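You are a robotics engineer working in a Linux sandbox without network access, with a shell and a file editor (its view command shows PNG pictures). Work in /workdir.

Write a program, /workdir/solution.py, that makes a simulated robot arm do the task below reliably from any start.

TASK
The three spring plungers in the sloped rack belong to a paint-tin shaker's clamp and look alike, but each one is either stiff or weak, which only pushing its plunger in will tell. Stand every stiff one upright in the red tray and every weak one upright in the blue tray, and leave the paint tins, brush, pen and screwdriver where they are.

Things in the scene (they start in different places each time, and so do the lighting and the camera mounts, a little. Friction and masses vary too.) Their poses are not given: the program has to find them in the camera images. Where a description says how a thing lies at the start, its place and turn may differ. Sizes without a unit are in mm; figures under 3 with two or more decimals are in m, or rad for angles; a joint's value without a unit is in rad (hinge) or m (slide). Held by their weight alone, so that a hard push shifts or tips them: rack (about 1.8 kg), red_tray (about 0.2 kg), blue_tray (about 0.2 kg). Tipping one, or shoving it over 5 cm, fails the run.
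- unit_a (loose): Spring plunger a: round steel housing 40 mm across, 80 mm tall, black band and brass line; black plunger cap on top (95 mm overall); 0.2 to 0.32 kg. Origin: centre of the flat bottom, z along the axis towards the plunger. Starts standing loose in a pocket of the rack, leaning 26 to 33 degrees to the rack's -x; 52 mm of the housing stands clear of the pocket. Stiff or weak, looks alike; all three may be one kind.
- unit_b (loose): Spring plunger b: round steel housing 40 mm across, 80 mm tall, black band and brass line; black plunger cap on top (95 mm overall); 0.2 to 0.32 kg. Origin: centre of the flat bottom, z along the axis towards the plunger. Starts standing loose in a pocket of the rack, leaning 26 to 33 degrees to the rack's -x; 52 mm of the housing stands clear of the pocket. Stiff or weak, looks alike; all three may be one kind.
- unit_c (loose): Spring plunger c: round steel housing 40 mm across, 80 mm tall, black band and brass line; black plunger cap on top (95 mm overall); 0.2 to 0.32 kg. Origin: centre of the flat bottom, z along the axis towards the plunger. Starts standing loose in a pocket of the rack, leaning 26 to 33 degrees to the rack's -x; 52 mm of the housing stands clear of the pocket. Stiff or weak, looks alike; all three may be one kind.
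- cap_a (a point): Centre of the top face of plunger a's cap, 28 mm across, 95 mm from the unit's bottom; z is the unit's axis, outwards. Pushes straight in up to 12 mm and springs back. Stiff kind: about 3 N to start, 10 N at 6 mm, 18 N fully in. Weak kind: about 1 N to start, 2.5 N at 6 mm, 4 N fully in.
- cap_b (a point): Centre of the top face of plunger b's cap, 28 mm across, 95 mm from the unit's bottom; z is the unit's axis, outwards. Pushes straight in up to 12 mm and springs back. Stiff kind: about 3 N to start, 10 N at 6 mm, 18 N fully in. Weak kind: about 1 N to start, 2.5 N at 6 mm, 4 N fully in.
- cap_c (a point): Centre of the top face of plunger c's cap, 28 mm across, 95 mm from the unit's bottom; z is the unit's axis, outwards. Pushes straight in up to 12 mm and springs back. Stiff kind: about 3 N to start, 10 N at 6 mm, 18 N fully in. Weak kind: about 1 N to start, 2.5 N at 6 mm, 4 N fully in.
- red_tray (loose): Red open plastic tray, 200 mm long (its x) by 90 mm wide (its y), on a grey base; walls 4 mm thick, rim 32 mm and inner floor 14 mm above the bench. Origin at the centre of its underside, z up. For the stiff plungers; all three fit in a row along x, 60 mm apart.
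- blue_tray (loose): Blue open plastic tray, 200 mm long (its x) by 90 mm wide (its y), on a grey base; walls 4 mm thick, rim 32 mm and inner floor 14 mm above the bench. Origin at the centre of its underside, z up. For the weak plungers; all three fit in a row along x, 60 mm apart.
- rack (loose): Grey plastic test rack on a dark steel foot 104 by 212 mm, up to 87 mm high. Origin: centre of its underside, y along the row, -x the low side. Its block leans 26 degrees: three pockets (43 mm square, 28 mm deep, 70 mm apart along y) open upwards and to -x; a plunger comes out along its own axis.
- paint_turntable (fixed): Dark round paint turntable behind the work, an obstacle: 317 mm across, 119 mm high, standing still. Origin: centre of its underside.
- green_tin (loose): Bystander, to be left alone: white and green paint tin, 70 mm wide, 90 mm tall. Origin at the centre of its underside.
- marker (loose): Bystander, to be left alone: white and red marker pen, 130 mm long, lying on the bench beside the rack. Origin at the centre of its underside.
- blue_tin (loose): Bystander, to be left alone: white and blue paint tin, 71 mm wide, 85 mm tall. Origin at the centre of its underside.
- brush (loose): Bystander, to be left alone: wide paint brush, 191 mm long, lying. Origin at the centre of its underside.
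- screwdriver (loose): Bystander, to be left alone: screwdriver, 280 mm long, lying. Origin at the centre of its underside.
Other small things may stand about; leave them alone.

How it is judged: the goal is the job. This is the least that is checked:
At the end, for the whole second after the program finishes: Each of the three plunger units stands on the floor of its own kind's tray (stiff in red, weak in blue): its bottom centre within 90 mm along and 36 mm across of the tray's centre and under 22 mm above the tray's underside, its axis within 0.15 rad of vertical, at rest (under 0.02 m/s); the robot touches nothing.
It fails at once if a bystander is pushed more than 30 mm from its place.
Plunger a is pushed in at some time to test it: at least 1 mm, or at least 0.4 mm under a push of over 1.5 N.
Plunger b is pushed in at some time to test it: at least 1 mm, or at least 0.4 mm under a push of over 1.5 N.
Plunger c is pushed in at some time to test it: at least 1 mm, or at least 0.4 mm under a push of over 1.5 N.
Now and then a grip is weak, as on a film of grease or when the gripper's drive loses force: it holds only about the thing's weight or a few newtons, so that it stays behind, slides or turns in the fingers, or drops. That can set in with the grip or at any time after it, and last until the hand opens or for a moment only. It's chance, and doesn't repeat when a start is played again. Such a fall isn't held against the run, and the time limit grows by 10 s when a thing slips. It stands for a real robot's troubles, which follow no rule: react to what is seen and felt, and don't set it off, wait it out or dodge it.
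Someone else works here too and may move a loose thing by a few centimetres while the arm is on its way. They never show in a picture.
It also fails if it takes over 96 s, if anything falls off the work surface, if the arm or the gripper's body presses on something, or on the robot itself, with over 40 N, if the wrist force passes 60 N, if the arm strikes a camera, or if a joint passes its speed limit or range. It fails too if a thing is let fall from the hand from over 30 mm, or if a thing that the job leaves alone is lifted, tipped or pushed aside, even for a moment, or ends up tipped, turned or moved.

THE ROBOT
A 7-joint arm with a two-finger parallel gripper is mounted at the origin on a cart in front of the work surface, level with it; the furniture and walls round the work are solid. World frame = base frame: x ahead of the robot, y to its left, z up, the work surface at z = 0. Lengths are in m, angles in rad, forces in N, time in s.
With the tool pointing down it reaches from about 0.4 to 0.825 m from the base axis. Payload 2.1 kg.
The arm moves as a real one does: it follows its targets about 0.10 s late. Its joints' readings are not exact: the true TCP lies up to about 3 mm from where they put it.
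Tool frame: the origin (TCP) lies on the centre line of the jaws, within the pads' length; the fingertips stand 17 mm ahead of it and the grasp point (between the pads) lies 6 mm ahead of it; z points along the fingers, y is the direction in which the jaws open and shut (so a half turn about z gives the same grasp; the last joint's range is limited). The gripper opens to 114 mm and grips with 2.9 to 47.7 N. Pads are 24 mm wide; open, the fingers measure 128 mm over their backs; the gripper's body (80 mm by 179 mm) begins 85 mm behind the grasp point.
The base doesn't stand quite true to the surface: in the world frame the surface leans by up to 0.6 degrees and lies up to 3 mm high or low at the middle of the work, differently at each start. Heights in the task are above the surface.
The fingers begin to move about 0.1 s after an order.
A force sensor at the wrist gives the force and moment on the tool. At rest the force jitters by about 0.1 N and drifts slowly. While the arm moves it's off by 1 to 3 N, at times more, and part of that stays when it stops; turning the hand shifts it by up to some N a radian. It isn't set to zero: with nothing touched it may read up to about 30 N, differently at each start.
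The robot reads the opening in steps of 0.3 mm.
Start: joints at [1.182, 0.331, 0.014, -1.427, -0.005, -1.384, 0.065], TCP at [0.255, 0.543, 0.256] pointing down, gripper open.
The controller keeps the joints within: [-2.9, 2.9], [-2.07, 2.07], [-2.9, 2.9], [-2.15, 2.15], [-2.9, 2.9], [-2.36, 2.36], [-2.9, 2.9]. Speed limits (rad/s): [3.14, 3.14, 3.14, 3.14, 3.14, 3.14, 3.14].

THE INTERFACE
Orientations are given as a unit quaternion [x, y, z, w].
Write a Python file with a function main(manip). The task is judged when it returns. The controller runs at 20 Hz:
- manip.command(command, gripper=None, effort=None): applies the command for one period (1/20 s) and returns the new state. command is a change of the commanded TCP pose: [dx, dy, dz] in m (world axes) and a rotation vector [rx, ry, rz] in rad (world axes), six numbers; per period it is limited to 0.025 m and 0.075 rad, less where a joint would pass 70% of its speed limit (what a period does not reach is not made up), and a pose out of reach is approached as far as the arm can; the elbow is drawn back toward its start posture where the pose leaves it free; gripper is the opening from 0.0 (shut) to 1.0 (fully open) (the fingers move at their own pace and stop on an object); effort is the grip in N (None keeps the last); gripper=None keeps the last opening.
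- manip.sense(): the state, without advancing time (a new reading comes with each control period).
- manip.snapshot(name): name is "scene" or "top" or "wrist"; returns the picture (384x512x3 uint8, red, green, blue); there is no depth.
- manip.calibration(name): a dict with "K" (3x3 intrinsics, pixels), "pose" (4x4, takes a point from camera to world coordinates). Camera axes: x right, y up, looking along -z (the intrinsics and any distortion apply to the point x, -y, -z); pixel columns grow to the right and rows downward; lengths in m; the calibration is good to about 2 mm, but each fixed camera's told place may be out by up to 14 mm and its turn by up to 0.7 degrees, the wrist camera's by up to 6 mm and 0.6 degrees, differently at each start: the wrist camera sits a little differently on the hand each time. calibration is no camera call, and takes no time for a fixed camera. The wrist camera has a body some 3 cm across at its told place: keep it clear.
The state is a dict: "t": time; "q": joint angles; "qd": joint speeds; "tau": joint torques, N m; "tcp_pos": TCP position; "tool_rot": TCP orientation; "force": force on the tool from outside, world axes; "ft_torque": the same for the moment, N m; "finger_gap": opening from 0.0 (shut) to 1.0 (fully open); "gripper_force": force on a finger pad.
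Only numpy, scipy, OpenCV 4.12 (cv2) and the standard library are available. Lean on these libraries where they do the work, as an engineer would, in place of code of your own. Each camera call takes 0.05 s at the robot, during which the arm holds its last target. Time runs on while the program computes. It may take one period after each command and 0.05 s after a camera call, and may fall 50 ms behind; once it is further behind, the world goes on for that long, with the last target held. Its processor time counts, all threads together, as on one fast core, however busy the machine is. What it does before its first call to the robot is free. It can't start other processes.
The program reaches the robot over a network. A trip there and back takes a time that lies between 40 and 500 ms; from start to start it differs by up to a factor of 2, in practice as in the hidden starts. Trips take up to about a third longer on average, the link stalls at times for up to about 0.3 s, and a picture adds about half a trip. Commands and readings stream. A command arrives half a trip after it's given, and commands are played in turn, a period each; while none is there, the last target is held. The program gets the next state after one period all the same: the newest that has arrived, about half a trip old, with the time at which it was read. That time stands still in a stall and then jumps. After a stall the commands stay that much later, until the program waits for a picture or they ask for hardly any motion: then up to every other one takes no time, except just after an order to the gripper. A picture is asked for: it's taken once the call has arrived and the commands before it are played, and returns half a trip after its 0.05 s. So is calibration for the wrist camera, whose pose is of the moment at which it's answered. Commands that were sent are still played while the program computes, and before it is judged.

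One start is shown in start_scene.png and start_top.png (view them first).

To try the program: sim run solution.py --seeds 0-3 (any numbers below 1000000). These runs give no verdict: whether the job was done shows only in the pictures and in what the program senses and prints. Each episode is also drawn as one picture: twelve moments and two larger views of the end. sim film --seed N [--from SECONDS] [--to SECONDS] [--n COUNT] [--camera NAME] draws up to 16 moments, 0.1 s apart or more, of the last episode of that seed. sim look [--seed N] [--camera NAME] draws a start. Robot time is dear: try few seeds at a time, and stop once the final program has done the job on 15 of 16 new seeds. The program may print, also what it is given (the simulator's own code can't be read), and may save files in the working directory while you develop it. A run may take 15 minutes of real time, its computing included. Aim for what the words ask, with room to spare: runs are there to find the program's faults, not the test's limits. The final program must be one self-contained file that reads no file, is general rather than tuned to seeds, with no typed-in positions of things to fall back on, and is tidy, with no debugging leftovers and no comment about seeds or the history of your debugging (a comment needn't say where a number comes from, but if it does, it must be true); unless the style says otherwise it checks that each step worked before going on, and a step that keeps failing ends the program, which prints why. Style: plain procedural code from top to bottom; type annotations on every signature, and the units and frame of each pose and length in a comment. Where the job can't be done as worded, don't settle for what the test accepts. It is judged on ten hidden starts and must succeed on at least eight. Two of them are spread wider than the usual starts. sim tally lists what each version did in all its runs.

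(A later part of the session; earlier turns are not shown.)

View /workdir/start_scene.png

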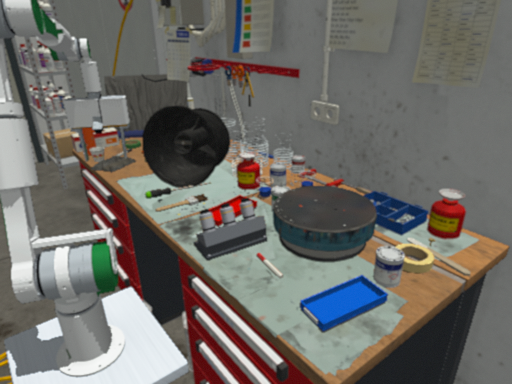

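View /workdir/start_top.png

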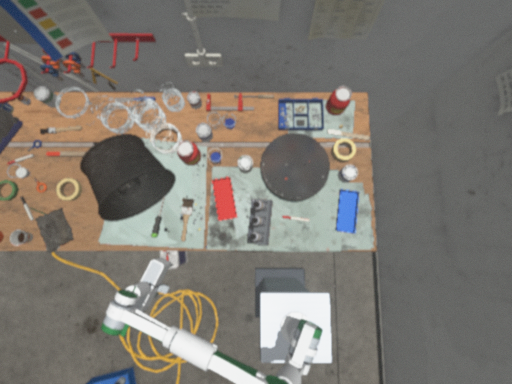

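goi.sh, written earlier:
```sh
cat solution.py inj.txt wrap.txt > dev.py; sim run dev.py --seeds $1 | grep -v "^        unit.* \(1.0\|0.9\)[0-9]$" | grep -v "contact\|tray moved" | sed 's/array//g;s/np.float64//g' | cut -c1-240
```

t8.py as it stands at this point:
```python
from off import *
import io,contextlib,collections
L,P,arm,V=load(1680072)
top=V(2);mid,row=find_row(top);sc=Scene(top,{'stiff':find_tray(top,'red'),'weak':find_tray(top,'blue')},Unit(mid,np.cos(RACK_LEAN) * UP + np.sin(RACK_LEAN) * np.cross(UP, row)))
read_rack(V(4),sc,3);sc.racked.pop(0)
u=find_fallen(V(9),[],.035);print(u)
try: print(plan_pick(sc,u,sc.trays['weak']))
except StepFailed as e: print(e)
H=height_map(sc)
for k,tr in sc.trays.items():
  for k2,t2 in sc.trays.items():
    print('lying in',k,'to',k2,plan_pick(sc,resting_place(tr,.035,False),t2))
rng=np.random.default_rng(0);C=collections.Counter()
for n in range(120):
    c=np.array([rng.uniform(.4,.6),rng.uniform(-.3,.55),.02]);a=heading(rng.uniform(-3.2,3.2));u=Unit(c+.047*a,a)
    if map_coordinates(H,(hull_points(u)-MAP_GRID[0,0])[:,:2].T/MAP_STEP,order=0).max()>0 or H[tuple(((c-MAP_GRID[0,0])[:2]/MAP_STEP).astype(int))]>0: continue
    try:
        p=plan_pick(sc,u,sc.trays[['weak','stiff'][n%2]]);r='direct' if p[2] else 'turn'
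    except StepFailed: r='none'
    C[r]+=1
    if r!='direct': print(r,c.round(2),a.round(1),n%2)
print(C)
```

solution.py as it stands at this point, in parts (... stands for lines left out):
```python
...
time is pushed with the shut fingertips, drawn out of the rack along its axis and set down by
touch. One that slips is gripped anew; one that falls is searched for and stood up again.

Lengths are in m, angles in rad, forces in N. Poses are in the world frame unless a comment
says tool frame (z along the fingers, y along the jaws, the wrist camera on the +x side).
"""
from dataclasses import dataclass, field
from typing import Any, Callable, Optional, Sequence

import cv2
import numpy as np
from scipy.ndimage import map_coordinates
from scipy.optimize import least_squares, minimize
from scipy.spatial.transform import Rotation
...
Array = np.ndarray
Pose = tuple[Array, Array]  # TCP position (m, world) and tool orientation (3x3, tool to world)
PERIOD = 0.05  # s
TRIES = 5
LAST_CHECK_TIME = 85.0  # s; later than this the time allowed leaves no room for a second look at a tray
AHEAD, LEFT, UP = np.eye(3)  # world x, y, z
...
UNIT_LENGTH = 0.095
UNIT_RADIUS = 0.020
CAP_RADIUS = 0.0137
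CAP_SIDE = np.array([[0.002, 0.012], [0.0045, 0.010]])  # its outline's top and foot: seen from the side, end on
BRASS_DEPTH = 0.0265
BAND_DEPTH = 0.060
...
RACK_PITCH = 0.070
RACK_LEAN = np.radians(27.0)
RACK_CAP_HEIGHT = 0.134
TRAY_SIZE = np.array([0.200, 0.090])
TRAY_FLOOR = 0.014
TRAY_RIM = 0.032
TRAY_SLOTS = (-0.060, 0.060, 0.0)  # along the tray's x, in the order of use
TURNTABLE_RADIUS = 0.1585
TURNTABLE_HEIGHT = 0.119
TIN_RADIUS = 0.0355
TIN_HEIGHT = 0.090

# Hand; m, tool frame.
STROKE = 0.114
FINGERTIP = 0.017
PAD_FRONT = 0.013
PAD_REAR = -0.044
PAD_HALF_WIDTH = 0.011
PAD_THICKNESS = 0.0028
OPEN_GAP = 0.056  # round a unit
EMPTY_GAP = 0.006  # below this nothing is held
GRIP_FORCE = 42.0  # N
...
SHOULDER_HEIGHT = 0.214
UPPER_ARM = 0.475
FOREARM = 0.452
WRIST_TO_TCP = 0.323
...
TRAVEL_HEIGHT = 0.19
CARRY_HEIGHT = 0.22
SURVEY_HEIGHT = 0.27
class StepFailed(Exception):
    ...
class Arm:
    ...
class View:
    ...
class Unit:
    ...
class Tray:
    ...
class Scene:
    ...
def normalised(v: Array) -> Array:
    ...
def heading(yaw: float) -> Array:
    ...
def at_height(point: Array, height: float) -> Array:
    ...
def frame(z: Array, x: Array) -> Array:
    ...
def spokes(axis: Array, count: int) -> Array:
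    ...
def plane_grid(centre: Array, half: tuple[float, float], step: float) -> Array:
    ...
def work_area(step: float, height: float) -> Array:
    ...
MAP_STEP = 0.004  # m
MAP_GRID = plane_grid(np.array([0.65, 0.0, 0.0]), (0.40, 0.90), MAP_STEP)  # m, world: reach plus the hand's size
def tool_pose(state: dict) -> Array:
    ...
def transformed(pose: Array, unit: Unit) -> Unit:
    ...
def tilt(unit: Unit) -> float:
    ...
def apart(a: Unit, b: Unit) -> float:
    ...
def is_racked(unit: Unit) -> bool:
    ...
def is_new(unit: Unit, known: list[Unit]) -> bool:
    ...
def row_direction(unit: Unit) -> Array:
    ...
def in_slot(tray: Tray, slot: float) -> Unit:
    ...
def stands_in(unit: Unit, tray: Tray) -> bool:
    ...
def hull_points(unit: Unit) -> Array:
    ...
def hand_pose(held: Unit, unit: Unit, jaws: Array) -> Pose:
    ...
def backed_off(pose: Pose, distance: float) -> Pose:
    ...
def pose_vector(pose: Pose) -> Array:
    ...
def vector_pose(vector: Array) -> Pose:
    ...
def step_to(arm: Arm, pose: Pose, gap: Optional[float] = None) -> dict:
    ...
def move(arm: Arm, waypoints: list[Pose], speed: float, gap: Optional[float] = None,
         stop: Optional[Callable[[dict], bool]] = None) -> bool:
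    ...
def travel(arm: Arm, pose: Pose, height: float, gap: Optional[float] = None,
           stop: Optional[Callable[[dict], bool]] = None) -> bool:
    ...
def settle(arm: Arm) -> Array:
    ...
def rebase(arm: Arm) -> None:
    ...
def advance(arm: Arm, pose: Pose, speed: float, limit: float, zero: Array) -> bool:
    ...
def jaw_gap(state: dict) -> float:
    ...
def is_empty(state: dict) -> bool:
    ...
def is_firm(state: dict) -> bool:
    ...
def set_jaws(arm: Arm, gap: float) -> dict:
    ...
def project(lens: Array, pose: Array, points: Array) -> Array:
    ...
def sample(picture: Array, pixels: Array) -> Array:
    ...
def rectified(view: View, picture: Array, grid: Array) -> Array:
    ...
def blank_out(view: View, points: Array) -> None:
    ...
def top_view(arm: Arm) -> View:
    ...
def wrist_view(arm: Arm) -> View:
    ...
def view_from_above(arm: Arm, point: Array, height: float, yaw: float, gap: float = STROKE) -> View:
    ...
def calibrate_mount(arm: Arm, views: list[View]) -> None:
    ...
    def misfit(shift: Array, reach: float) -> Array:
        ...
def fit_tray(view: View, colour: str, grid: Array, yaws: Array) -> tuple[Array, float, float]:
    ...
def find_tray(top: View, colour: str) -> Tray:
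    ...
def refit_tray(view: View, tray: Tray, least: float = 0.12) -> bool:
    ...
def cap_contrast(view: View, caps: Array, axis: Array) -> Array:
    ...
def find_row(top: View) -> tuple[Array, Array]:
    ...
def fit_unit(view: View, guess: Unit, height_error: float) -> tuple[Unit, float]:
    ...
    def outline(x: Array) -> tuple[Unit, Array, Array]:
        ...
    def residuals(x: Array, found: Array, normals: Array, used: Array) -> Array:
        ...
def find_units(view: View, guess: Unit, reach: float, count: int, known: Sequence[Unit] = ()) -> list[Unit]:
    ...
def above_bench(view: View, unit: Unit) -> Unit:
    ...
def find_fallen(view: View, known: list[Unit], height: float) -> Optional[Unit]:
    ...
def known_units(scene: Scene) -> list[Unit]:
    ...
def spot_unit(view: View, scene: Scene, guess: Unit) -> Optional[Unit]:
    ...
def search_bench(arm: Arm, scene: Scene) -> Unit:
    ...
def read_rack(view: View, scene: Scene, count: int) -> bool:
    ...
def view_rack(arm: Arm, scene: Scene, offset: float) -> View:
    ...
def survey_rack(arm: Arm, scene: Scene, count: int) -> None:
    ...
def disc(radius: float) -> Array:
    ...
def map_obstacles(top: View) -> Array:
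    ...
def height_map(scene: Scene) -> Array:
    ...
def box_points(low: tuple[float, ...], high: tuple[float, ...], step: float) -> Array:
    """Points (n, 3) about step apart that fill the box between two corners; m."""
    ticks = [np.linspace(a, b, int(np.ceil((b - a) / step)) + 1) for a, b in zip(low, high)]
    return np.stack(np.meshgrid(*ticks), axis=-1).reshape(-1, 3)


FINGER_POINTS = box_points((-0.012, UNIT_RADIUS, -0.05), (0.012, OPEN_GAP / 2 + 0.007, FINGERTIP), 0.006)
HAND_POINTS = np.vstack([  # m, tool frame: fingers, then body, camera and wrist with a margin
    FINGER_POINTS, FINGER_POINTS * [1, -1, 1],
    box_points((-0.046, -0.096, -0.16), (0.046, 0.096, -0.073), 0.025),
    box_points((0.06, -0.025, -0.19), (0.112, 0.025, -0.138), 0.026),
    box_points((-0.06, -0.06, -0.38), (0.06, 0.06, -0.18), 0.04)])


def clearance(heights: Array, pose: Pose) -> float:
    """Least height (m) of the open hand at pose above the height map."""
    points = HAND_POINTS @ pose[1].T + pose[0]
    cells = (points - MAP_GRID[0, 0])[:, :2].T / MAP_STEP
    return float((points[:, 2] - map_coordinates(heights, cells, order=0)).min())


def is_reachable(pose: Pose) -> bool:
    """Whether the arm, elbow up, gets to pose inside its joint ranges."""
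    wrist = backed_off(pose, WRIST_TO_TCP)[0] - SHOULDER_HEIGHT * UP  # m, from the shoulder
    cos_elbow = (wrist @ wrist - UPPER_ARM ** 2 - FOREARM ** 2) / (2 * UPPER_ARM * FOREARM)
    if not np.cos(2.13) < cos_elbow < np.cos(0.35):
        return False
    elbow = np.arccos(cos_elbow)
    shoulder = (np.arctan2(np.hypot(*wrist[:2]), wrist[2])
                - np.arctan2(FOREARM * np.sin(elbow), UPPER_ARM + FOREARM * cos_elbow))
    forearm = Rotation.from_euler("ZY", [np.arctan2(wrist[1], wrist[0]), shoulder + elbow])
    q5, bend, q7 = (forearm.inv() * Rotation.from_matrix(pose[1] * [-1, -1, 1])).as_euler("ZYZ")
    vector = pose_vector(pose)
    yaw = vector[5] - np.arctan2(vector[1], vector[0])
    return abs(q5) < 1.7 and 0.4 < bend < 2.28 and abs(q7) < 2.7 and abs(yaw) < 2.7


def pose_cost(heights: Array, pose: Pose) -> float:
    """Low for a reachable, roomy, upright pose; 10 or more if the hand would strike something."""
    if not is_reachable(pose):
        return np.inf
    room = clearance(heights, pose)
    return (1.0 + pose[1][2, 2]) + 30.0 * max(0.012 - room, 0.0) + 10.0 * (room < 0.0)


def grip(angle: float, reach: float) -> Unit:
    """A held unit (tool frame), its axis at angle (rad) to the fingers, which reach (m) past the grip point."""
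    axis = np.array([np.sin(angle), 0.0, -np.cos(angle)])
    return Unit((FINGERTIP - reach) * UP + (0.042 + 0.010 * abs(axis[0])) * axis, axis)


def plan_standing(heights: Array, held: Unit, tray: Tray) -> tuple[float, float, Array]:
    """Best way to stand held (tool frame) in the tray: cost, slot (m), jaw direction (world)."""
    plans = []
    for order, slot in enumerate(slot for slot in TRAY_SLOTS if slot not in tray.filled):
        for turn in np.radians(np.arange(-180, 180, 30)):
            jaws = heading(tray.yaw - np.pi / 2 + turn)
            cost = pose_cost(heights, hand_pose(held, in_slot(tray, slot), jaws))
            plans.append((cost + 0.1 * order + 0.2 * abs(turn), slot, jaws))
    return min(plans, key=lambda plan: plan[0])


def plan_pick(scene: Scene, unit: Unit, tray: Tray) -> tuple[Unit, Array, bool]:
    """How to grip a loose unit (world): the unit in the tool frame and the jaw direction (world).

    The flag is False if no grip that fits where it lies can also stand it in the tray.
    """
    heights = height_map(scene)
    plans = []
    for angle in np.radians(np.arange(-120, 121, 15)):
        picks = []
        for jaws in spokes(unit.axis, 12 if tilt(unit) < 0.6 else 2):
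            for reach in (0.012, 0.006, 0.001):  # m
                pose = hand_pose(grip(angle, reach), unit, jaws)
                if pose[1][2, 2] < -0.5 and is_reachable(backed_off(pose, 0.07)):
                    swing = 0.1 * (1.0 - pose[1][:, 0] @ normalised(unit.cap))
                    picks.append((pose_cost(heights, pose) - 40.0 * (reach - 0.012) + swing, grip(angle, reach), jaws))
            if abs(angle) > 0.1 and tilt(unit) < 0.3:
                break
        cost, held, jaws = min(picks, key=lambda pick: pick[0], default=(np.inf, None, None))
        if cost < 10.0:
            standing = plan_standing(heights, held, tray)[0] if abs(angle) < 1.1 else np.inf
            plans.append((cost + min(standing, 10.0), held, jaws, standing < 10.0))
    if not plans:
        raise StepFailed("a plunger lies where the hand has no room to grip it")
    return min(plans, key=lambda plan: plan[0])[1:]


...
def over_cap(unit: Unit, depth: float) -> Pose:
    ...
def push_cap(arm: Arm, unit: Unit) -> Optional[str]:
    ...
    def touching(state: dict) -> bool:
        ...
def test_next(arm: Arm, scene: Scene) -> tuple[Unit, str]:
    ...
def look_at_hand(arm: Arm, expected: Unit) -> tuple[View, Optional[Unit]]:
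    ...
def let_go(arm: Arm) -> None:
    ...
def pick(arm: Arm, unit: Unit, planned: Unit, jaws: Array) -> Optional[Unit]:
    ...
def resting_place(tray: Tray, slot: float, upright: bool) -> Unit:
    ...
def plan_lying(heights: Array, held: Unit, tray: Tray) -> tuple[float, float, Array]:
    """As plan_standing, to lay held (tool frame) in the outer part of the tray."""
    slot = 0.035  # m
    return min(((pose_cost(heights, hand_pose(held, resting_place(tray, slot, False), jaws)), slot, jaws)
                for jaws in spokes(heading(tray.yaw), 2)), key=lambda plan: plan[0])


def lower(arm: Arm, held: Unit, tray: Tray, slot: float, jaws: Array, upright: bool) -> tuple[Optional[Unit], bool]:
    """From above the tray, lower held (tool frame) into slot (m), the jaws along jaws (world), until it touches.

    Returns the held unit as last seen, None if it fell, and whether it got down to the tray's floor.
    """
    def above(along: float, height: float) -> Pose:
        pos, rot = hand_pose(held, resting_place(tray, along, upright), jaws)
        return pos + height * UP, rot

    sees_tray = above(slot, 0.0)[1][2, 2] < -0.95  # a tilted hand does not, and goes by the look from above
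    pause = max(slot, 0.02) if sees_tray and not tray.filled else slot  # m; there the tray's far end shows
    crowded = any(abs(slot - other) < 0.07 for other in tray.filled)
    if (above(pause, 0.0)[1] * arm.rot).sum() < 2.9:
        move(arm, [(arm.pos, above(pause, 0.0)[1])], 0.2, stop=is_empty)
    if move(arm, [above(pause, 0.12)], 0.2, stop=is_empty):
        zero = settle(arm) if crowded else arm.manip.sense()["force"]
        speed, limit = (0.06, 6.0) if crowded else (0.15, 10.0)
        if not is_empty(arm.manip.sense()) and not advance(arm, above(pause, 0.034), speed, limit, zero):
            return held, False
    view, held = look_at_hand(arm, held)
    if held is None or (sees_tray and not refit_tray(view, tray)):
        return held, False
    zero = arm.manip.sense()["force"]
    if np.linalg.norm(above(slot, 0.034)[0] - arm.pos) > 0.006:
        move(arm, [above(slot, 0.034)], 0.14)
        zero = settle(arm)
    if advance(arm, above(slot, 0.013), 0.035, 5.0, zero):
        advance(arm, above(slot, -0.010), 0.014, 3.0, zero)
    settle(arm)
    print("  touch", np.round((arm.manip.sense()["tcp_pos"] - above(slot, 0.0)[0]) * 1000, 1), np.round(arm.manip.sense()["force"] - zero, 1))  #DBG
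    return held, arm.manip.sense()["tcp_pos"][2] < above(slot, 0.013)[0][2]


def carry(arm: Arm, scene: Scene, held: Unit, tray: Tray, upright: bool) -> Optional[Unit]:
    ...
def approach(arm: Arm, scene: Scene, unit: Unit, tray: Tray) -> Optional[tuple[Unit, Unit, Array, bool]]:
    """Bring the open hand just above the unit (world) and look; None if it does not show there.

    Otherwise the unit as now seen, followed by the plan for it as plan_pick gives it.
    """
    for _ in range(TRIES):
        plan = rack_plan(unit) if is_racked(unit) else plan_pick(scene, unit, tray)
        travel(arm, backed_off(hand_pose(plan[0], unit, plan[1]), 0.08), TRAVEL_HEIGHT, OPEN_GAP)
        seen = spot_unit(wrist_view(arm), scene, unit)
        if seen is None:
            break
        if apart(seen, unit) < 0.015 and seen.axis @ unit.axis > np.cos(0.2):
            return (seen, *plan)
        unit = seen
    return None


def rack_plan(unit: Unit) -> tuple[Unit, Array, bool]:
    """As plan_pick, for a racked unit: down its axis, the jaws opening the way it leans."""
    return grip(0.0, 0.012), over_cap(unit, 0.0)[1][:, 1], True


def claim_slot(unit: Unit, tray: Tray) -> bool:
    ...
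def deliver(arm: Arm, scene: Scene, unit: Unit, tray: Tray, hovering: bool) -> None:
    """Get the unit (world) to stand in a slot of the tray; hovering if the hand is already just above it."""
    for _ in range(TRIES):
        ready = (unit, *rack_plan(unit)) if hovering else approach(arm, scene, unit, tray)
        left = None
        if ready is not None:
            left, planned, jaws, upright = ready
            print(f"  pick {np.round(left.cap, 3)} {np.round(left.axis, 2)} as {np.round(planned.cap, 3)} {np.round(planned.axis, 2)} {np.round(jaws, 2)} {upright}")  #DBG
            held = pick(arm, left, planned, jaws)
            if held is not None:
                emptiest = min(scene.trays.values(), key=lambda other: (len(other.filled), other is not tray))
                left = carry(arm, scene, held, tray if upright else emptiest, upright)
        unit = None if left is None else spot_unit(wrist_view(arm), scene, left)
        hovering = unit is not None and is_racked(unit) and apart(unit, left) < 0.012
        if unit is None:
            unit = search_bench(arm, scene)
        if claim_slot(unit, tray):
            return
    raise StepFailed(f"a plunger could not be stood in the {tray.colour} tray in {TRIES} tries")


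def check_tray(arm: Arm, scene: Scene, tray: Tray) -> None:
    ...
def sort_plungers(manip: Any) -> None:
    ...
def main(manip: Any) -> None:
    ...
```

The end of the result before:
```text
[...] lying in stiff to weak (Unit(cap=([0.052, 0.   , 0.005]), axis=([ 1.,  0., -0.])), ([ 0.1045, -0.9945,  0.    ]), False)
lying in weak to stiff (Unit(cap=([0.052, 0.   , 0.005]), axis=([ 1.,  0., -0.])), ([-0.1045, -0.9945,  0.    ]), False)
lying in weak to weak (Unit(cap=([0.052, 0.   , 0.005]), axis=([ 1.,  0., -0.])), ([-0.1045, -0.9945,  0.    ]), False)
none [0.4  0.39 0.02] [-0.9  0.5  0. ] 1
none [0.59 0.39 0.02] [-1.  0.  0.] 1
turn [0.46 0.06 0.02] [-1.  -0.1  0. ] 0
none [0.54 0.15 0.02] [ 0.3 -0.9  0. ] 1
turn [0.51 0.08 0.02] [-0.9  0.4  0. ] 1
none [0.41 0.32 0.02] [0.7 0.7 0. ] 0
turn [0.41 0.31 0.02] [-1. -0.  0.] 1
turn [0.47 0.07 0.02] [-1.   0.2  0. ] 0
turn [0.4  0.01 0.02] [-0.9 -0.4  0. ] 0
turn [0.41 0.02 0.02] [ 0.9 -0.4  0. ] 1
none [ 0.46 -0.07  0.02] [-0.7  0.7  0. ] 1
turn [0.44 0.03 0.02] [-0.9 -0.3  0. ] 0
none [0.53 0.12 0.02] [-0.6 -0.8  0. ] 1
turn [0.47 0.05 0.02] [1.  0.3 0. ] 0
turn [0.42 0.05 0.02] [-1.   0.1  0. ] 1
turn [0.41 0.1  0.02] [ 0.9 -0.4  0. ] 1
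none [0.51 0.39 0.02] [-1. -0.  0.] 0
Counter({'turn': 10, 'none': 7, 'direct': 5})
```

```bash
cd /workdir; python3 - <<'E'
s=open('solution.py').read()
def rep(a,b):
    global s
    assert a in s,a
    s=s.replace(a,b)
def between(a,b,new):
    global s
    i=s.index(a);j=s.index(b,i);s=s[:i]+new+s[j:]
between("def grip(","def plan_standing",'''def grip(angle: float, depth: float, reach: float) -> Unit:
    """A held unit (tool frame), its axis at angle (rad) to the fingers.

    They aim at the point depth (m) below its cap, and their tips reach (m) past that point.
    """
    axis = np.array([np.sin(angle), 0.0, -np.cos(angle)])
    return Unit((FINGERTIP - reach) * UP + depth * axis, axis)


''')
between("    for angle in np.radians(np.arange(-120","    if not plans",'''    for angle, depth in product(np.radians(np.arange(-105, 106, 15)), (0.042, 0.070)):
        picks = []
        for jaws, reach in product(spokes(unit.axis, 12 if tilt(unit) < 0.6 else 2), (0.012, 0.006)):
            held = grip(angle, depth, reach)
            pose = hand_pose(held, unit, jaws)
            if pose[1][2, 2] < -0.6 and abs(angle) < tilt(unit) + 0.3 and is_reachable(backed_off(pose, 0.08)):
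                swing = 1.0 - pose[1][:, 0] @ normalised(unit.cap)
                picks.append((pose_cost(heights, pose) + 0.1 * swing + 20.0 * depth - 40.0 * reach, held, jaws))
        cost, held, jaws = min(picks, key=lambda pick: pick[0], default=(np.inf, None, None))
        if cost < BLOCKED:
            standing = plan_standing(heights, held, tray)[0] if abs(angle) < 1.4 else np.inf
            plans.append((cost + min(standing, BLOCKED), held, jaws, standing < BLOCKED))
''')
rep("grip(0.0, 0.012)","grip(0.0, 0.042, 0.012)")
rep("from typing","from itertools import product\nfrom typing")
rep("10 or more if","BLOCKED or more if");rep("+ 10.0 * (room < 0.0)","+ BLOCKED * (room < 0.0)")
rep("TRIES = 5\n","TRIES = 5\nBLOCKED = 10.0  # cost of a hand pose that strikes something\n")
between("HAND_POINTS = ","def is_reachable",'''FINGER_POINTS = np.vstack([FINGER_POINTS, FINGER_POINTS * [1, -1, 1]])  # m, tool frame
BODY_POINTS = np.vstack([  # m, tool frame: the gripper's body, the camera and the wrist, with a margin
    box_points((-0.046, -0.096, -0.16), (0.046, 0.096, -0.073), 0.025),
    box_points((0.06, -0.025, -0.19), (0.112, 0.025, -0.138), 0.026),
    box_points((-0.06, -0.06, -0.38), (0.06, 0.06, -0.18), 0.04)])


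def clearance(heights: Array, pose: Pose) -> float:
    """Least height (m) of the open hand at pose above the height map."""
    rooms = []
    for points, least in ((FINGER_POINTS, 0.0), (BODY_POINTS, LOW_THINGS_HEIGHT)):
        points = points @ pose[1].T + pose[0]
        below = map_coordinates(heights, (points - MAP_GRID[0, 0])[:, :2].T / MAP_STEP, order=0)
        rooms.append((points[:, 2] - np.maximum(below, least)).min())
    return float(min(rooms))


''')
rep("TIN_HEIGHT = 0.090\n","TIN_HEIGHT = 0.090\nLOW_THINGS_HEIGHT = 0.035  # brush, pen and screwdriver are not mapped and may lie anywhere\n")
open('solution.py','w').write(s)
E
sed -i 's/range(120)/range(250)/' t8.py; python3 t8.py | sed 's/array//g' | tail -n +9; sed 's/1680072/1774384/; /^u=find/,/^except/d' t8.py > t9.py; python3 t9.py | sed 's/array//g' | tail -n +8
```

```text
Unit(cap=([0.5727, 0.0379, 0.02  ]), axis=([ 0.9001,  0.4353, -0.0165]))
a plunger lies where the hand has no room to grip it
lying in stiff to stiff (Unit(cap=([0.07 , 0.   , 0.005]), axis=([ 1.,  0., -0.])), ([ 0.1045, -0.9945,  0.    ]), False)
lying in stiff to weak (Unit(cap=([0.07 , 0.   , 0.005]), axis=([ 1.,  0., -0.])), ([ 0.1045, -0.9945,  0.    ]), False)
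lying in weak to stiff (Unit(cap=([ 0.0406,  0.    , -0.0059]), axis=([ 0.9659,  0.    , -0.2588])), ([-0.1045, -0.9945,  0.    ]), np.True_)
lying in weak to weak (Unit(cap=([ 0.0406,  0.    , -0.0059]), axis=([ 0.9659,  0.    , -0.2588])), ([-0.1045, -0.9945,  0.    ]), np.True_)
none [0.4  0.39 0.02] [-0.9  0.5  0. ] 1
turn [0.59 0.39 0.02] [-1.  0.  0.] 1
turn [0.46 0.06 0.02] [-1.  -0.1  0. ] 0
none [0.54 0.15 0.02] [ 0.3 -0.9  0. ] 1
none [0.41 0.32 0.02] [0.7 0.7 0. ] 0
turn [0.47 0.07 0.02] [-1.   0.2  0. ] 0
turn [0.4  0.01 0.02] [-0.9 -0.4  0. ] 0
turn [ 0.46 -0.07  0.02] [-0.7  0.7  0. ] 1
turn [0.44 0.03 0.02] [-0.9 -0.3  0. ] 0
none [0.53 0.12 0.02] [-0.6 -0.8  0. ] 1
turn [0.47 0.05 0.02] [1.  0.3 0. ] 0
turn [0.42 0.05 0.02] [-1.   0.1  0. ] 1
none [0.51 0.39 0.02] [-1. -0.  0.] 0
none [0.45 0.34 0.02] [0.6 0.8 0. ] 0
none [0.5  0.06 0.02] [-1.  -0.2  0. ] 0
none [0.5  0.09 0.02] [ 0.2 -1.   0. ] 1
none [ 0.48 -0.05  0.02] [ 0.1 -1.   0. ] 1
none [ 0.52 -0.01  0.02] [ 0.3 -1.   0. ] 1
none [0.52 0.14 0.02] [-0.5  0.8  0. ] 0
none [0.49 0.36 0.02] [1. 0. 0.] 0
none [0.46 0.32 0.02] [0.9 0.4 0. ] 0
none [0.43 0.39 0.02] [-1.  -0.1  0. ] 1
none [0.47 0.1  0.02] [-0.2 -1.   0. ] 0
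turn [ 0.42 -0.03  0.02] [-0.9  0.4  0. ] 0
none [0.51 0.09 0.02] [-0.2 -1.   0. ] 0
turn [0.59 0.38 0.02] [-0.7 -0.7  0. ] 1
none [0.48 0.37 0.02] [ 1.  -0.2  0. ] 1
Counter({'direct': 19, 'none': 17, 'turn': 10})
lying in stiff to stiff (Unit(cap=([ 0.0606,  0.    , -0.024 ]), axis=([ 0.866,  0.   , -0.5  ])), ([ 0., -1.,  0.]), np.True_)
lying in stiff to weak (Unit(cap=([ 0.0606,  0.    , -0.024 ]), axis=([ 0.866,  0.   , -0.5  ])), ([ 0., -1.,  0.]), np.True_)
lying in weak to stiff (Unit(cap=([ 0.0406,  0.    , -0.0059]), axis=([ 0.9659,  0.    , -0.2588])), ([ 0.1045, -0.9945,  0.    ]), np.True_)
lying in weak to weak (Unit(cap=([ 0.0406,  0.    , -0.0059]), axis=([ 0.9659,  0.    , -0.2588])), ([ 0.1045, -0.9945,  0.    ]), np.True_)
turn [0.46 0.06 0.02] [-1.  -0.1  0. ] 0
none [0.57 0.53 0.02] [-1.   0.2  0. ] 1
turn [0.41 0.42 0.02] [-0.9 -0.4  0. ] 1
turn [0.47 0.07 0.02] [-1.   0.2  0. ] 0
none [0.48 0.4  0.02] [0.7 0.7 0. ] 1
turn [0.4  0.01 0.02] [-0.9 -0.4  0. ] 0
turn [0.5  0.53 0.02] [-0.2  1.   0. ] 0
turn [ 0.46 -0.07  0.02] [-0.7  0.7  0. ] 1
turn [0.59 0.49 0.02] [-0.  1.  0.] 1
none [ 0.52 -0.13  0.02] [1.  0.2 0. ] 1
turn [0.44 0.03 0.02] [-0.9 -0.3  0. ] 0
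turn [0.55 0.48 0.02] [-0.7 -0.7  0. ] 1
turn [0.53 0.48 0.02] [-0.9 -0.4  0. ] 0
turn [0.48 0.45 0.02] [-0.9 -0.5  0. ] 1
none [0.46 0.38 0.02] [-0.2 -1.   0. ] 1
turn [0.47 0.05 0.02] [1.  0.3 0. ] 0
turn [0.42 0.05 0.02] [-1.   0.1  0. ] 1
turn [0.5  0.46 0.02] [-0.9 -0.5  0. ] 1
none [ 0.52 -0.14  0.02] [-1.   0.1  0. ] 0
none [0.5  0.06 0.02] [-1.  -0.2  0. ] 0
turn [0.44 0.5  0.02] [-0.6 -0.8  0. ] 1
turn [ 0.48 -0.13  0.02] [-0.9  0.3  0. ] 1
turn [0.54 0.53 0.02] [0.9 0.5 0. ] 1
none [ 0.51 -0.11  0.02] [-0.2  1.   0. ] 0
none [0.5  0.09 0.02] [ 0.2 -1.   0. ] 1
none [ 0.48 -0.05  0.02] [ 0.1 -1.   0. ] 1
none [ 0.52 -0.01  0.02] [ 0.3 -1.   0. ] 1
none [0.49 0.42 0.02] [-0.9 -0.4  0. ] 0
turn [0.4  0.11 0.02] [-0.4 -0.9  0. ] 0
none [ 0.53 -0.09  0.02] [-0.9  0.4  0. ] 1
none [ 0.43 -0.29  0.02] [ 0.9 -0.4  0. ] 0
none [0.47 0.1  0.02] [-0.2 -1.   0. ] 0
turn [ 0.42 -0.03  0.02] [-0.9  0.4  0. ] 0
none [0.51 0.09 0.02] [-0.2 -1.   0. ] 0
turn [0.57 0.46 0.02] [-0.9 -0.4  0. ] 0
none [ 0.59 -0.27  0.02] [-0.9 -0.4  0. ] 0
turn [0.44 0.49 0.02] [-0.3 -0.9  0. ] 1
Counter({'direct': 54, 'turn': 21, 'none': 16})
```

```bash
cd /workdir; python3 - <<'E'
s=open('solution.py').read()
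def rep(a,b):
    global s
    assert a in s,a
    s=s.replace(a,b)
rep("""    plans = []
    for angle, depth in""","""    rolls = spokes(unit.axis, 12) if tilt(unit) < 0.6 else spokes(unit.axis, 24)[[0, 1, 11, 12, 13, 23]]
    plans = []
    for angle, depth in""")
rep("product(spokes(unit.axis, 12 if tilt(unit) < 0.6 else 2), (0.012, 0.006)):","product(rolls, (0.012, 0.006) if abs(angle) < tilt(unit) + 0.3 else ()):")
rep(" and abs(angle) < tilt(unit) + 0.3 and is_reachable"," and is_reachable")
rep("""                picks.append((pose_cost(heights, pose) + 0.1 * swing + 20.0 * depth - 40.0 * reach, held, jaws))""",
"""                awkwardness = 0.1 * swing + abs(jaws[2]) + 20.0 * depth - 40.0 * reach
                picks.append((pose_cost(heights, pose) + awkwardness, held, jaws))""")
rep("""    slot = 0.035  # m
    return min(((pose_cost(heights, hand_pose(held, resting_place(tray, slot, False), jaws)), slot, jaws)
""","""    return min(((pose_cost(heights, hand_pose(held, resting_place(tray, LYING_SLOT, False), jaws)), LYING_SLOT, jaws)
""")
rep("TURNTABLE_RADIUS = ","LYING_SLOT = 0.030  # along the tray's x, of a unit laid in it to be gripped anew\nTURNTABLE_RADIUS = ")
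rep("def lower(",'''def turning_tray(scene: Scene, tray: Tray) -> Tray:
    """A tray to lay a unit in, so that it can be gripped there and then stood in its own tray."""
    for other in sorted(scene.trays.values(), key=lambda other: other is not tray):
        if all(slot < 0.0 for slot in other.filled):
            plan = plan_pick(scene, resting_place(other, LYING_SLOT, False), tray)
            if plan is not None and plan[2]:
                return other
    raise StepFailed("a fallen plunger cannot be turned upright: there is no room to grip it anew")


def lower(''')
rep("""    if not plans:
        raise StepFailed("a plunger lies where the hand has no room to grip it")
    return min(plans, key=lambda plan: plan[0])[1:]""","""    return min(plans, key=lambda plan: plan[0])[1:] if plans else None""")
rep("tray: Tray) -> tuple[Unit, Array, bool]:\n    \"\"\"How to grip","tray: Tray) -> Optional[tuple[Unit, Array, bool]]:\n    \"\"\"How to grip")
rep("can also stand it in the tray.\n","can also stand it in the tray.\n    None if no grip fits at all.\n")
rep("""else plan_pick(scene, unit, tray)
""","""else plan_pick(scene, unit, tray)
        if plan is None:
            raise StepFailed("a fallen plunger lies where the hand has no room to grip it")
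""")
rep("""            held = pick(arm, left, planned, jaws)
            if held is not None:
                emptiest = min(scene.trays.values(), key=lambda other: (len(other.filled), other is not tray))
                left = carry(arm, scene, held, tray if upright else emptiest, upright)
""","""            goal = tray if upright else turning_tray(scene, tray)
            held = pick(arm, left, planned, jaws)
            if held is not None:
                left = carry(arm, scene, held, goal, upright)
""")
open('solution.py','w').write(s)
E
sed -i "s/r='direct' if p\[2\] else 'turn'/r='none' if p is None else 'direct' if p[2] else 'turn'/; s/^print(C)/print(C);t=time.time();plan_pick(sc,u,sc.trays['weak']);print(time.time()-t)/" t8.py t9.py; (python3 t8.py | sed 's/array//g' | grep -v "^turn\|^none" | tail -n +9)& python3 t9.py | tail -2; wait; sh goi.sh 12-14
```

```text
Unit(cap=([0.5727, 0.0379, 0.02  ]), axis=([ 0.9001,  0.4353, -0.0165]))
None
lying in stiff to stiff (Unit(cap=([ 0.0606,  0.    , -0.024 ]), axis=([ 0.866,  0.   , -0.5  ])), ([ 0.101 , -0.9606, -0.2588]), np.True_)
lying in stiff to weak (Unit(cap=([ 0.0606,  0.    , -0.024 ]), axis=([ 0.866,  0.   , -0.5  ])), ([ 0.101 , -0.9606, -0.2588]), np.True_)
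lying in weak to stiff (Unit(cap=([ 0.0406,  0.    , -0.0059]), axis=([ 0.9659,  0.    , -0.2588])), ([-0.1045, -0.9945,  0.    ]), np.True_)
lying in weak to weak (Unit(cap=([ 0.0406,  0.    , -0.0059]), axis=([ 0.9659,  0.    , -0.2588])), ([-0.1045, -0.9945,  0.    ]), np.True_)
Counter({'direct': 21, 'turn': 15, 'none': 10})
0.12990522384643555
Counter({'direct': 66, 'turn': 15, 'none': 10})
0.1433401107788086
seed 12: ran (93.16 s, 1.54 s of it while the program computed)
  peaks (forces smoothed over 0.04 s; joint_speed as a share of its limit): {'wrist_N': 8.77, 'joint_speed': 0.5}
  printed:
    rack [0.524 0.26  0.134] [1. 0. 0.] 0.54
    red tray at [ 0.514 -0.216  0.   ], yaw 0.00, share 0.88
    blue tray at [0.592 0.366 0.   ], yaw 0.10, share 0.81
    wrist camera shift [-3.  -0.2  3.9] mm, contrast 0.058
    plunger pushed in 7.4 mm with 3.3 N: weak
      pick [0.451 0.247 0.132] [-0.02  0.44  0.9 ] as [ 0.     0.    -0.037] [ 0.  0. -1.] [ 0.05 -0.9   0.44] True
      held [  0.4  -0.1 -40.1] [ 0.012  0.005 -1.   ] 1.00 (0.0, (0.009)) t 11.425
    INJECT 31 12.225 [0.45  0.258 0.153]
      held [  0.4  -0.1 -40.1] [ 0.012  0.005 -1.   ] 0.50 (0.0, (0.0)) t 13.5667
    the plunger fell out of the hand
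    searching the bench for the plunger
        fallen 0.95 [0.457 0.458 0.02 ] [-0.05  1.   -0.05] 0.79
        spot [0.4577 0.4569 0.0189] [-0.008  1.    -0.004] 0.98
      pick [0.458 0.458 0.02 ] [-0.01  1.   -0.  ] as [ 0.036  0.    -0.016] [ 0.87  0.   -0.5 ] [1.   0.05 0.  ] True
      held [ 37.5  -0.3 -18.4] [ 0.858 -0.002 -0.513] 0.99 (0.0, (0.009)) t 21.2333
      held [ 37.2  -0.1 -18. ] [ 0.858  0.003 -0.514] 1.00 (0.0, (0.009)) t 25.125
      plan 0.59 -0.06 [-0.41 -0.91  0.  ]
      held [ 36.9  -0.1 -17.7] [ 0.862 -0.003 -0.506] 1.00 (0.0, (0.009)) t 28.6667
      touch [ 0.6 -1.1  2. ] [ 0.8 -0.3  5.7]
    it stands in the blue tray
    plunger pushed in 4.9 mm with 8.7 N: stiff
      pick [0.521 0.249 0.132] [-0.03  0.44  0.9 ] as [ 0.     0.    -0.037] [ 0.  0. -1.] [ 0.05 -0.9   0.44] True
      held [  0.6  -0.1 -40.4] [ 0.012  0.006 -1.   ] 0.99 (0.0, (0.009)) t 43.0667
    INJECT 65 45.575 [ 0.523 -0.169  0.224]
      held [  0.6  -0.1 -40.4] [ 0.012  0.006 -1.   ] 0.50 (0.0, (0.0)) t 46.6583
    the plunger fell out of the hand
    searching the bench for the plunger
        fallen 0.99 [ 0.531 -0.433  0.009] [ 0.11 -0.99  0.09] 0.84
        spot [ 0.5341 -0.425   0.0232] [ 0.112 -0.993  0.037] 0.83
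      pick [ 0.534 -0.425  0.024] [ 0.11 -0.99  0.04] as [-0.03   0.    -0.025] [-0.71  0.   -0.71] [0.99 0.11 0.  ] True
      held [-29.5  -0.1 -28.6] [-0.703  0.01  -0.711] 0.92 (0.0, (0.009)) t 54.7667
      held [-30.7  -0.1 -26.2] [-0.729  0.003 -0.685] 0.92 (0.0, (0.009)) t 58.6167
      plan 0.32 -0.06 [ 0. -1.  0.]
      held [-29.6  -0.1 -27.9] [-0.708  0.    -0.706] 1.00 (0.0, (0.009)) t 61.8167
      touch [-0.1  0.3  5.3] [ 2.1 -0.3 10.1]
    it stands in the red tray
    plunger pushed in 5.2 mm with 6.5 N: unclear
    the plunger is not where it was, or its test was unclear: looking again
    plunger pushed in 4.6 mm with 7.7 N: stiff
      pick [0.591 0.252 0.133] [-0.03  0.44  0.9 ] as [ 0.     0.    -0.037] [ 0.  0. -1.] [ 0.05 -0.9   0.44] True
      held [  0.9  -0.1 -39.9] [ 0.012  0.006 -1.   ] 0.99 (0.0, (0.009)) t 82.65
    INJECT 31 83.45 [0.59  0.263 0.155]
      held [  1.1   4.  -29. ] [ 0.007  0.129 -0.992] 0.98 (0.0, (0.009)) t 86.3083
      plan 0.01 0.06 [ 0.03 -1.    0.  ]
      held [  1.2   4.  -29.3] [ 0.007  0.128 -0.992] 0.96 (0.0, (0.009)) t 88.2083
      touch [ 1.  -0.1  6.3] [-1.4  1.1 10.1]
    it stands in the red tray
    done: every plunger stands in the tray of its kind
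    REC rec/2181662.pkl 91.7167
seed 13: ran (65.6 s, 1.57 s of it while the program computed)
  peaks (forces smoothed over 0.04 s; joint_speed as a share of its limit): {'wrist_N': 37.84, 'joint_speed': 0.47}; upsets: ['red_tray was moved 32 mm at 4.1 s']
  printed:
    rack [0.504 0.24  0.134] [ 0.99 -0.16  0.  ] 0.44
    red tray at [0.538 0.414 0.   ], yaw 0.00, share 0.88
    blue tray at [ 0.544 -0.294  0.   ], yaw -0.21, share 0.85
    wrist camera shift [-1.  -3.9  2.4] mm, contrast 0.055
    plunger pushed in 5.5 mm with 8.4 N: stiff
      pick [0.421 0.244 0.134] [0.07 0.44 0.9 ] as [ 0.     0.    -0.037] [ 0.  0. -1.] [-0.15 -0.88  0.44] True
      held [  0.3  -0.  -40. ] [ 0.013  0.003 -1.   ] 1.00 (0.0, (0.009)) t 11.9917
    INJECT 45 13.3917 [0.471 0.316 0.224]
      held [  0.3  -0.  -40. ] [ 0.013  0.003 -1.   ] 0.50 (0.0, (0.0)) t 14.55
    the plunger fell out of the hand
    searching the bench for the plunger
        fallen 0.45 [0.699 0.32  0.016] [0.04 1.   0.01] 1.0
        spot [0.6942 0.3229 0.0198] [ 0.017  1.    -0.006] 0.95
      pick [0.694 0.323 0.02 ] [ 0.02  1.   -0.01] as [0.042 0.    0.005] [ 1.  0. -0.] [ 1.   -0.04  0.  ] False
    no firm grip: letting go to grip again
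        spot [0.6951 0.3223 0.0183] [ 0.017  1.    -0.001] 0.98
        spot [0.6933 0.3234 0.0206] [0.005 1.    0.013] 1.00
      pick [0.693 0.324 0.021] [0.   1.   0.01] as [ 0.036  0.    -0.01 ] [ 0.87  0.   -0.5 ] [ 0.97 -0.02  0.26] True
      held [ 37.5  -0.2 -13.7] [ 0.86   0.002 -0.511] 1.00 (0.0, (0.009)) t 27.1583
      held [ 37.3   0.1 -13.4] [ 0.862  0.001 -0.508] 1.00 (0.0, (0.009)) t 31.0333
      plan 0.60 -0.06 [-0.5  -0.87  0.  ]
      held [ 36.9   0.1 -13.3] [ 0.861  0.    -0.508] 0.99 (0.0, (0.009)) t 34.5917
      touch [ 1.1 -0.4  4.3] [-0.8  0.9  7.9]
        unit [0.4538 0.3954 0.1122] [-0.012  0.015  1.   ] 0.89
    it stands in the red tray
    plunger pushed in 7.5 mm with 3.0 N: weak
      pick [0.491 0.231 0.134] [0.08 0.44 0.9 ] as [ 0.     0.    -0.037] [ 0.  0. -1.] [-0.17 -0.88  0.45] True
      held [ -0.6   0.1 -39.8] [ 0.01   0.006 -1.   ] 1.00 (0.0, (0.009)) t 47.975
    INJECT 54 49.8583 [0.522 0.004 0.224]
      held [ -0.6   0.1 -39.8] [ 0.01   0.006 -1.   ] 0.50 (0.0, (0.0)) t 51.6667
    the plunger fell out of the hand
    searching the bench for the plunger
        fallen 0.93 [ 0.581 -0.018  0.018] [ 0.37  0.93 -0.03] 0.66
        fallen 0.75 [ 0.581 -0.018  0.018] [ 0.37  0.93 -0.04] 0.66
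        unit [ 0.4828 -0.3117  0.1027] [-0.037  0.12   0.992] 0.10
        unit [ 0.6799 -0.1464  0.1036] [-0.001  0.243  0.97 ] 0.19
        fallen 0.8 [ 0.582 -0.018  0.016] [ 0.38  0.93 -0.03] 0.9
        spot [ 0.5809 -0.0169  0.0182] [ 0.371  0.928 -0.004] 0.89
      pick [ 0.58  -0.017  0.02 ] [ 0.37  0.93 -0.  ] as [0.068 0.    0.029] [0.97 0.   0.26] [ 0.9  -0.36  0.26] False
      held [66.6 -0.1 30.4] [0.964 0.004 0.266] 1.00 (0.0, (0.009)) t 60.3833
      held [47.6 -1.6 59.8] [ 0.763 -0.023  0.646] 0.94 (0.0, (0.009)) t 64.2083
      plan inf 0.03 [0.18 0.98 0.  ]
    stopped: no free place in the blue tray is within reach
    REC rec/2124196.pkl 64.2667
seed 14: ran (97.43 s, 1.71 s of it while the program computed)
  peaks (forces smoothed over 0.04 s; joint_speed as a share of its limit): {'wrist_N': 17.85, 'joint_speed': 0.47}
  printed:
    rack [0.544 0.296 0.134] [ 0.99 -0.1   0.  ] 0.48
    red tray at [0.574 0.432 0.   ], yaw 0.10, share 0.83
    blue tray at [ 0.556 -0.162  0.   ], yaw -0.21, share 0.83
    wrist camera shift [ 1.6 -2.   0.9] mm, contrast 0.048
        unit [0.5484 0.2883 0.1318] [0.032 0.439 0.898] 0.89
    plunger pushed in 7.5 mm with 2.7 N: weak
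      pick [0.478 0.296 0.132] [0.04 0.43 0.9 ] as [ 0.     0.    -0.037] [ 0.  0. -1.] [-0.08 -0.9   0.44] True
      held [ -0.5  -0.2 -39.4] [ 0.007  0.004 -1.   ] 1.00 (0.0, (0.009)) t 12.4417
    INJECT 36 13.4333 [0.479 0.305 0.167]
      held [ -0.3   3.5 -22.4] [ 0.017  0.134 -0.991] 0.98 (0.0, (0.009)) t 16.0417
      plan 0.01 -0.06 [-0.23 -0.97  0.  ]
      held [ -0.3   3.6 -22.6] [ 0.016  0.138 -0.99 ] 0.98 (0.0, (0.009)) t 18.025
      touch [0.3 0.  4.2] [-2.9  1.3 16.8]
    it stands in the blue tray
    plunger pushed in 4.6 mm with 8.0 N: stiff
      pick [0.548 0.288 0.132] [0.04 0.43 0.9 ] as [ 0.     0.    -0.037] [ 0.  0. -1.] [-0.08 -0.9   0.44] True
      held [  0.4  -0.5 -39.4] [ 0.012 -0.002 -1.   ] 0.99 (0.0, (0.009)) t 34.575
    INJECT 42 35.8833 [0.553 0.313 0.212]
      held [  0.4  -0.5 -39.4] [ 0.012 -0.002 -1.   ] 0.50 (0.0, (0.0)) t 36.9
    the plunger fell out of the hand
    searching the bench for the plunger
        fallen 0.91 [0.573 0.568 0.017] [ 0.33  0.95 -0.  ] 1.0
        spot [0.5736 0.5655 0.0175] [ 0.317  0.948 -0.019] 0.92
      pick [0.573 0.564 0.02 ] [ 0.32  0.95 -0.02] as [-0.042  0.     0.005] [-1.  0. -0.] [-0.95  0.33 -0.  ] False
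      held [-40.4  -0.4  14.2] [-1.    -0.01  -0.008] 0.83 (0.0, (0.009)) t 45.0333
      held [-28.6   0.6   4.4] [-0.989  0.035  0.143] 0.81 (0.0, (0.018)) t 49.4167
      plan 0.32 0.03 [-0.16  0.99  0.  ]
      held [-39.7  -0.2  13.7] [-1.    -0.006 -0.001] 0.96 (0.0, (0.009)) t 55.4833
      touch [0.3 0.1 1.4] [-0.3  0.7  8.6]
        spot [0.6534 0.4282 0.034 ] [ 0.991  0.132 -0.018] 0.92
        spot [0.6521 0.4274 0.0327] [ 0.992  0.127 -0.009] 0.97
      pick [0.652 0.427 0.033] [ 0.99  0.13 -0.01] as [ 0.041  0.    -0.006] [ 0.97  0.   -0.26] [ 0.13 -0.99  0.  ] True
      held [41.2 -0.2 -6.8] [ 0.959 -0.001 -0.284] 1.00 (0.0, (0.009)) t 69.0833
      held [41.9 -0.3 -8.6] [ 0.956 -0.005 -0.295] 0.97 (0.0, (0.009)) t 70.925
      plan 0.91 -0.06 [-0.36 -0.93  0.  ]
      held [41.1 -0.4 -8. ] [ 0.958 -0.011 -0.286] 1.00 (0.0, (0.009)) t 74.7
      touch [ 0.4 -0.1  0.1] [-0.3  0.1  5.7]
    it stands in the red tray
    plunger pushed in 6.1 mm with 3.2 N: weak
      pick [0.617 0.281 0.133] [0.04 0.44 0.9 ] as [ 0.     0.    -0.037] [ 0.  0. -1.] [-0.08 -0.89  0.44] True
      held [  0.9  -0.6 -40.3] [ 0.012 -0.004 -1.   ] 1.00 (0.0, (0.009)) t 88.5583
    INJECT 47 90.1167 [0.606 0.186 0.225]
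      held [  0.9  -0.6 -40.3] [ 0.012 -0.004 -1.   ] 0.50 (0.0, (0.0)) t 91.85
    the plunger fell out of the hand
    searching the bench for the plunger
        fallen 0.93 [ 0.502 -0.107  0.014] [ 0.25 -0.97  0.02] 0.94
        spot [ 0.5055 -0.1071  0.017 ] [ 0.253 -0.967 -0.028] 0.93
      pick [ 0.505 -0.108  0.02 ] [ 0.25 -0.97 -0.03] as [ 0.068  0.    -0.007] [ 0.97  0.   -0.26] [-0.93 -0.25 -0.26] False
    stopped: a fallen plunger cannot be turned upright: there is no room to grip it anew
    REC rec/2204322.pkl 96.0417
seed 12 drawn, picture: /workdir/pics/film_21_12.png
seed 13 drawn, picture: /workdir/pics/film_21_13.png
seed 14 drawn, picture: /workdir/pics/film_21_14.png
3 run
```

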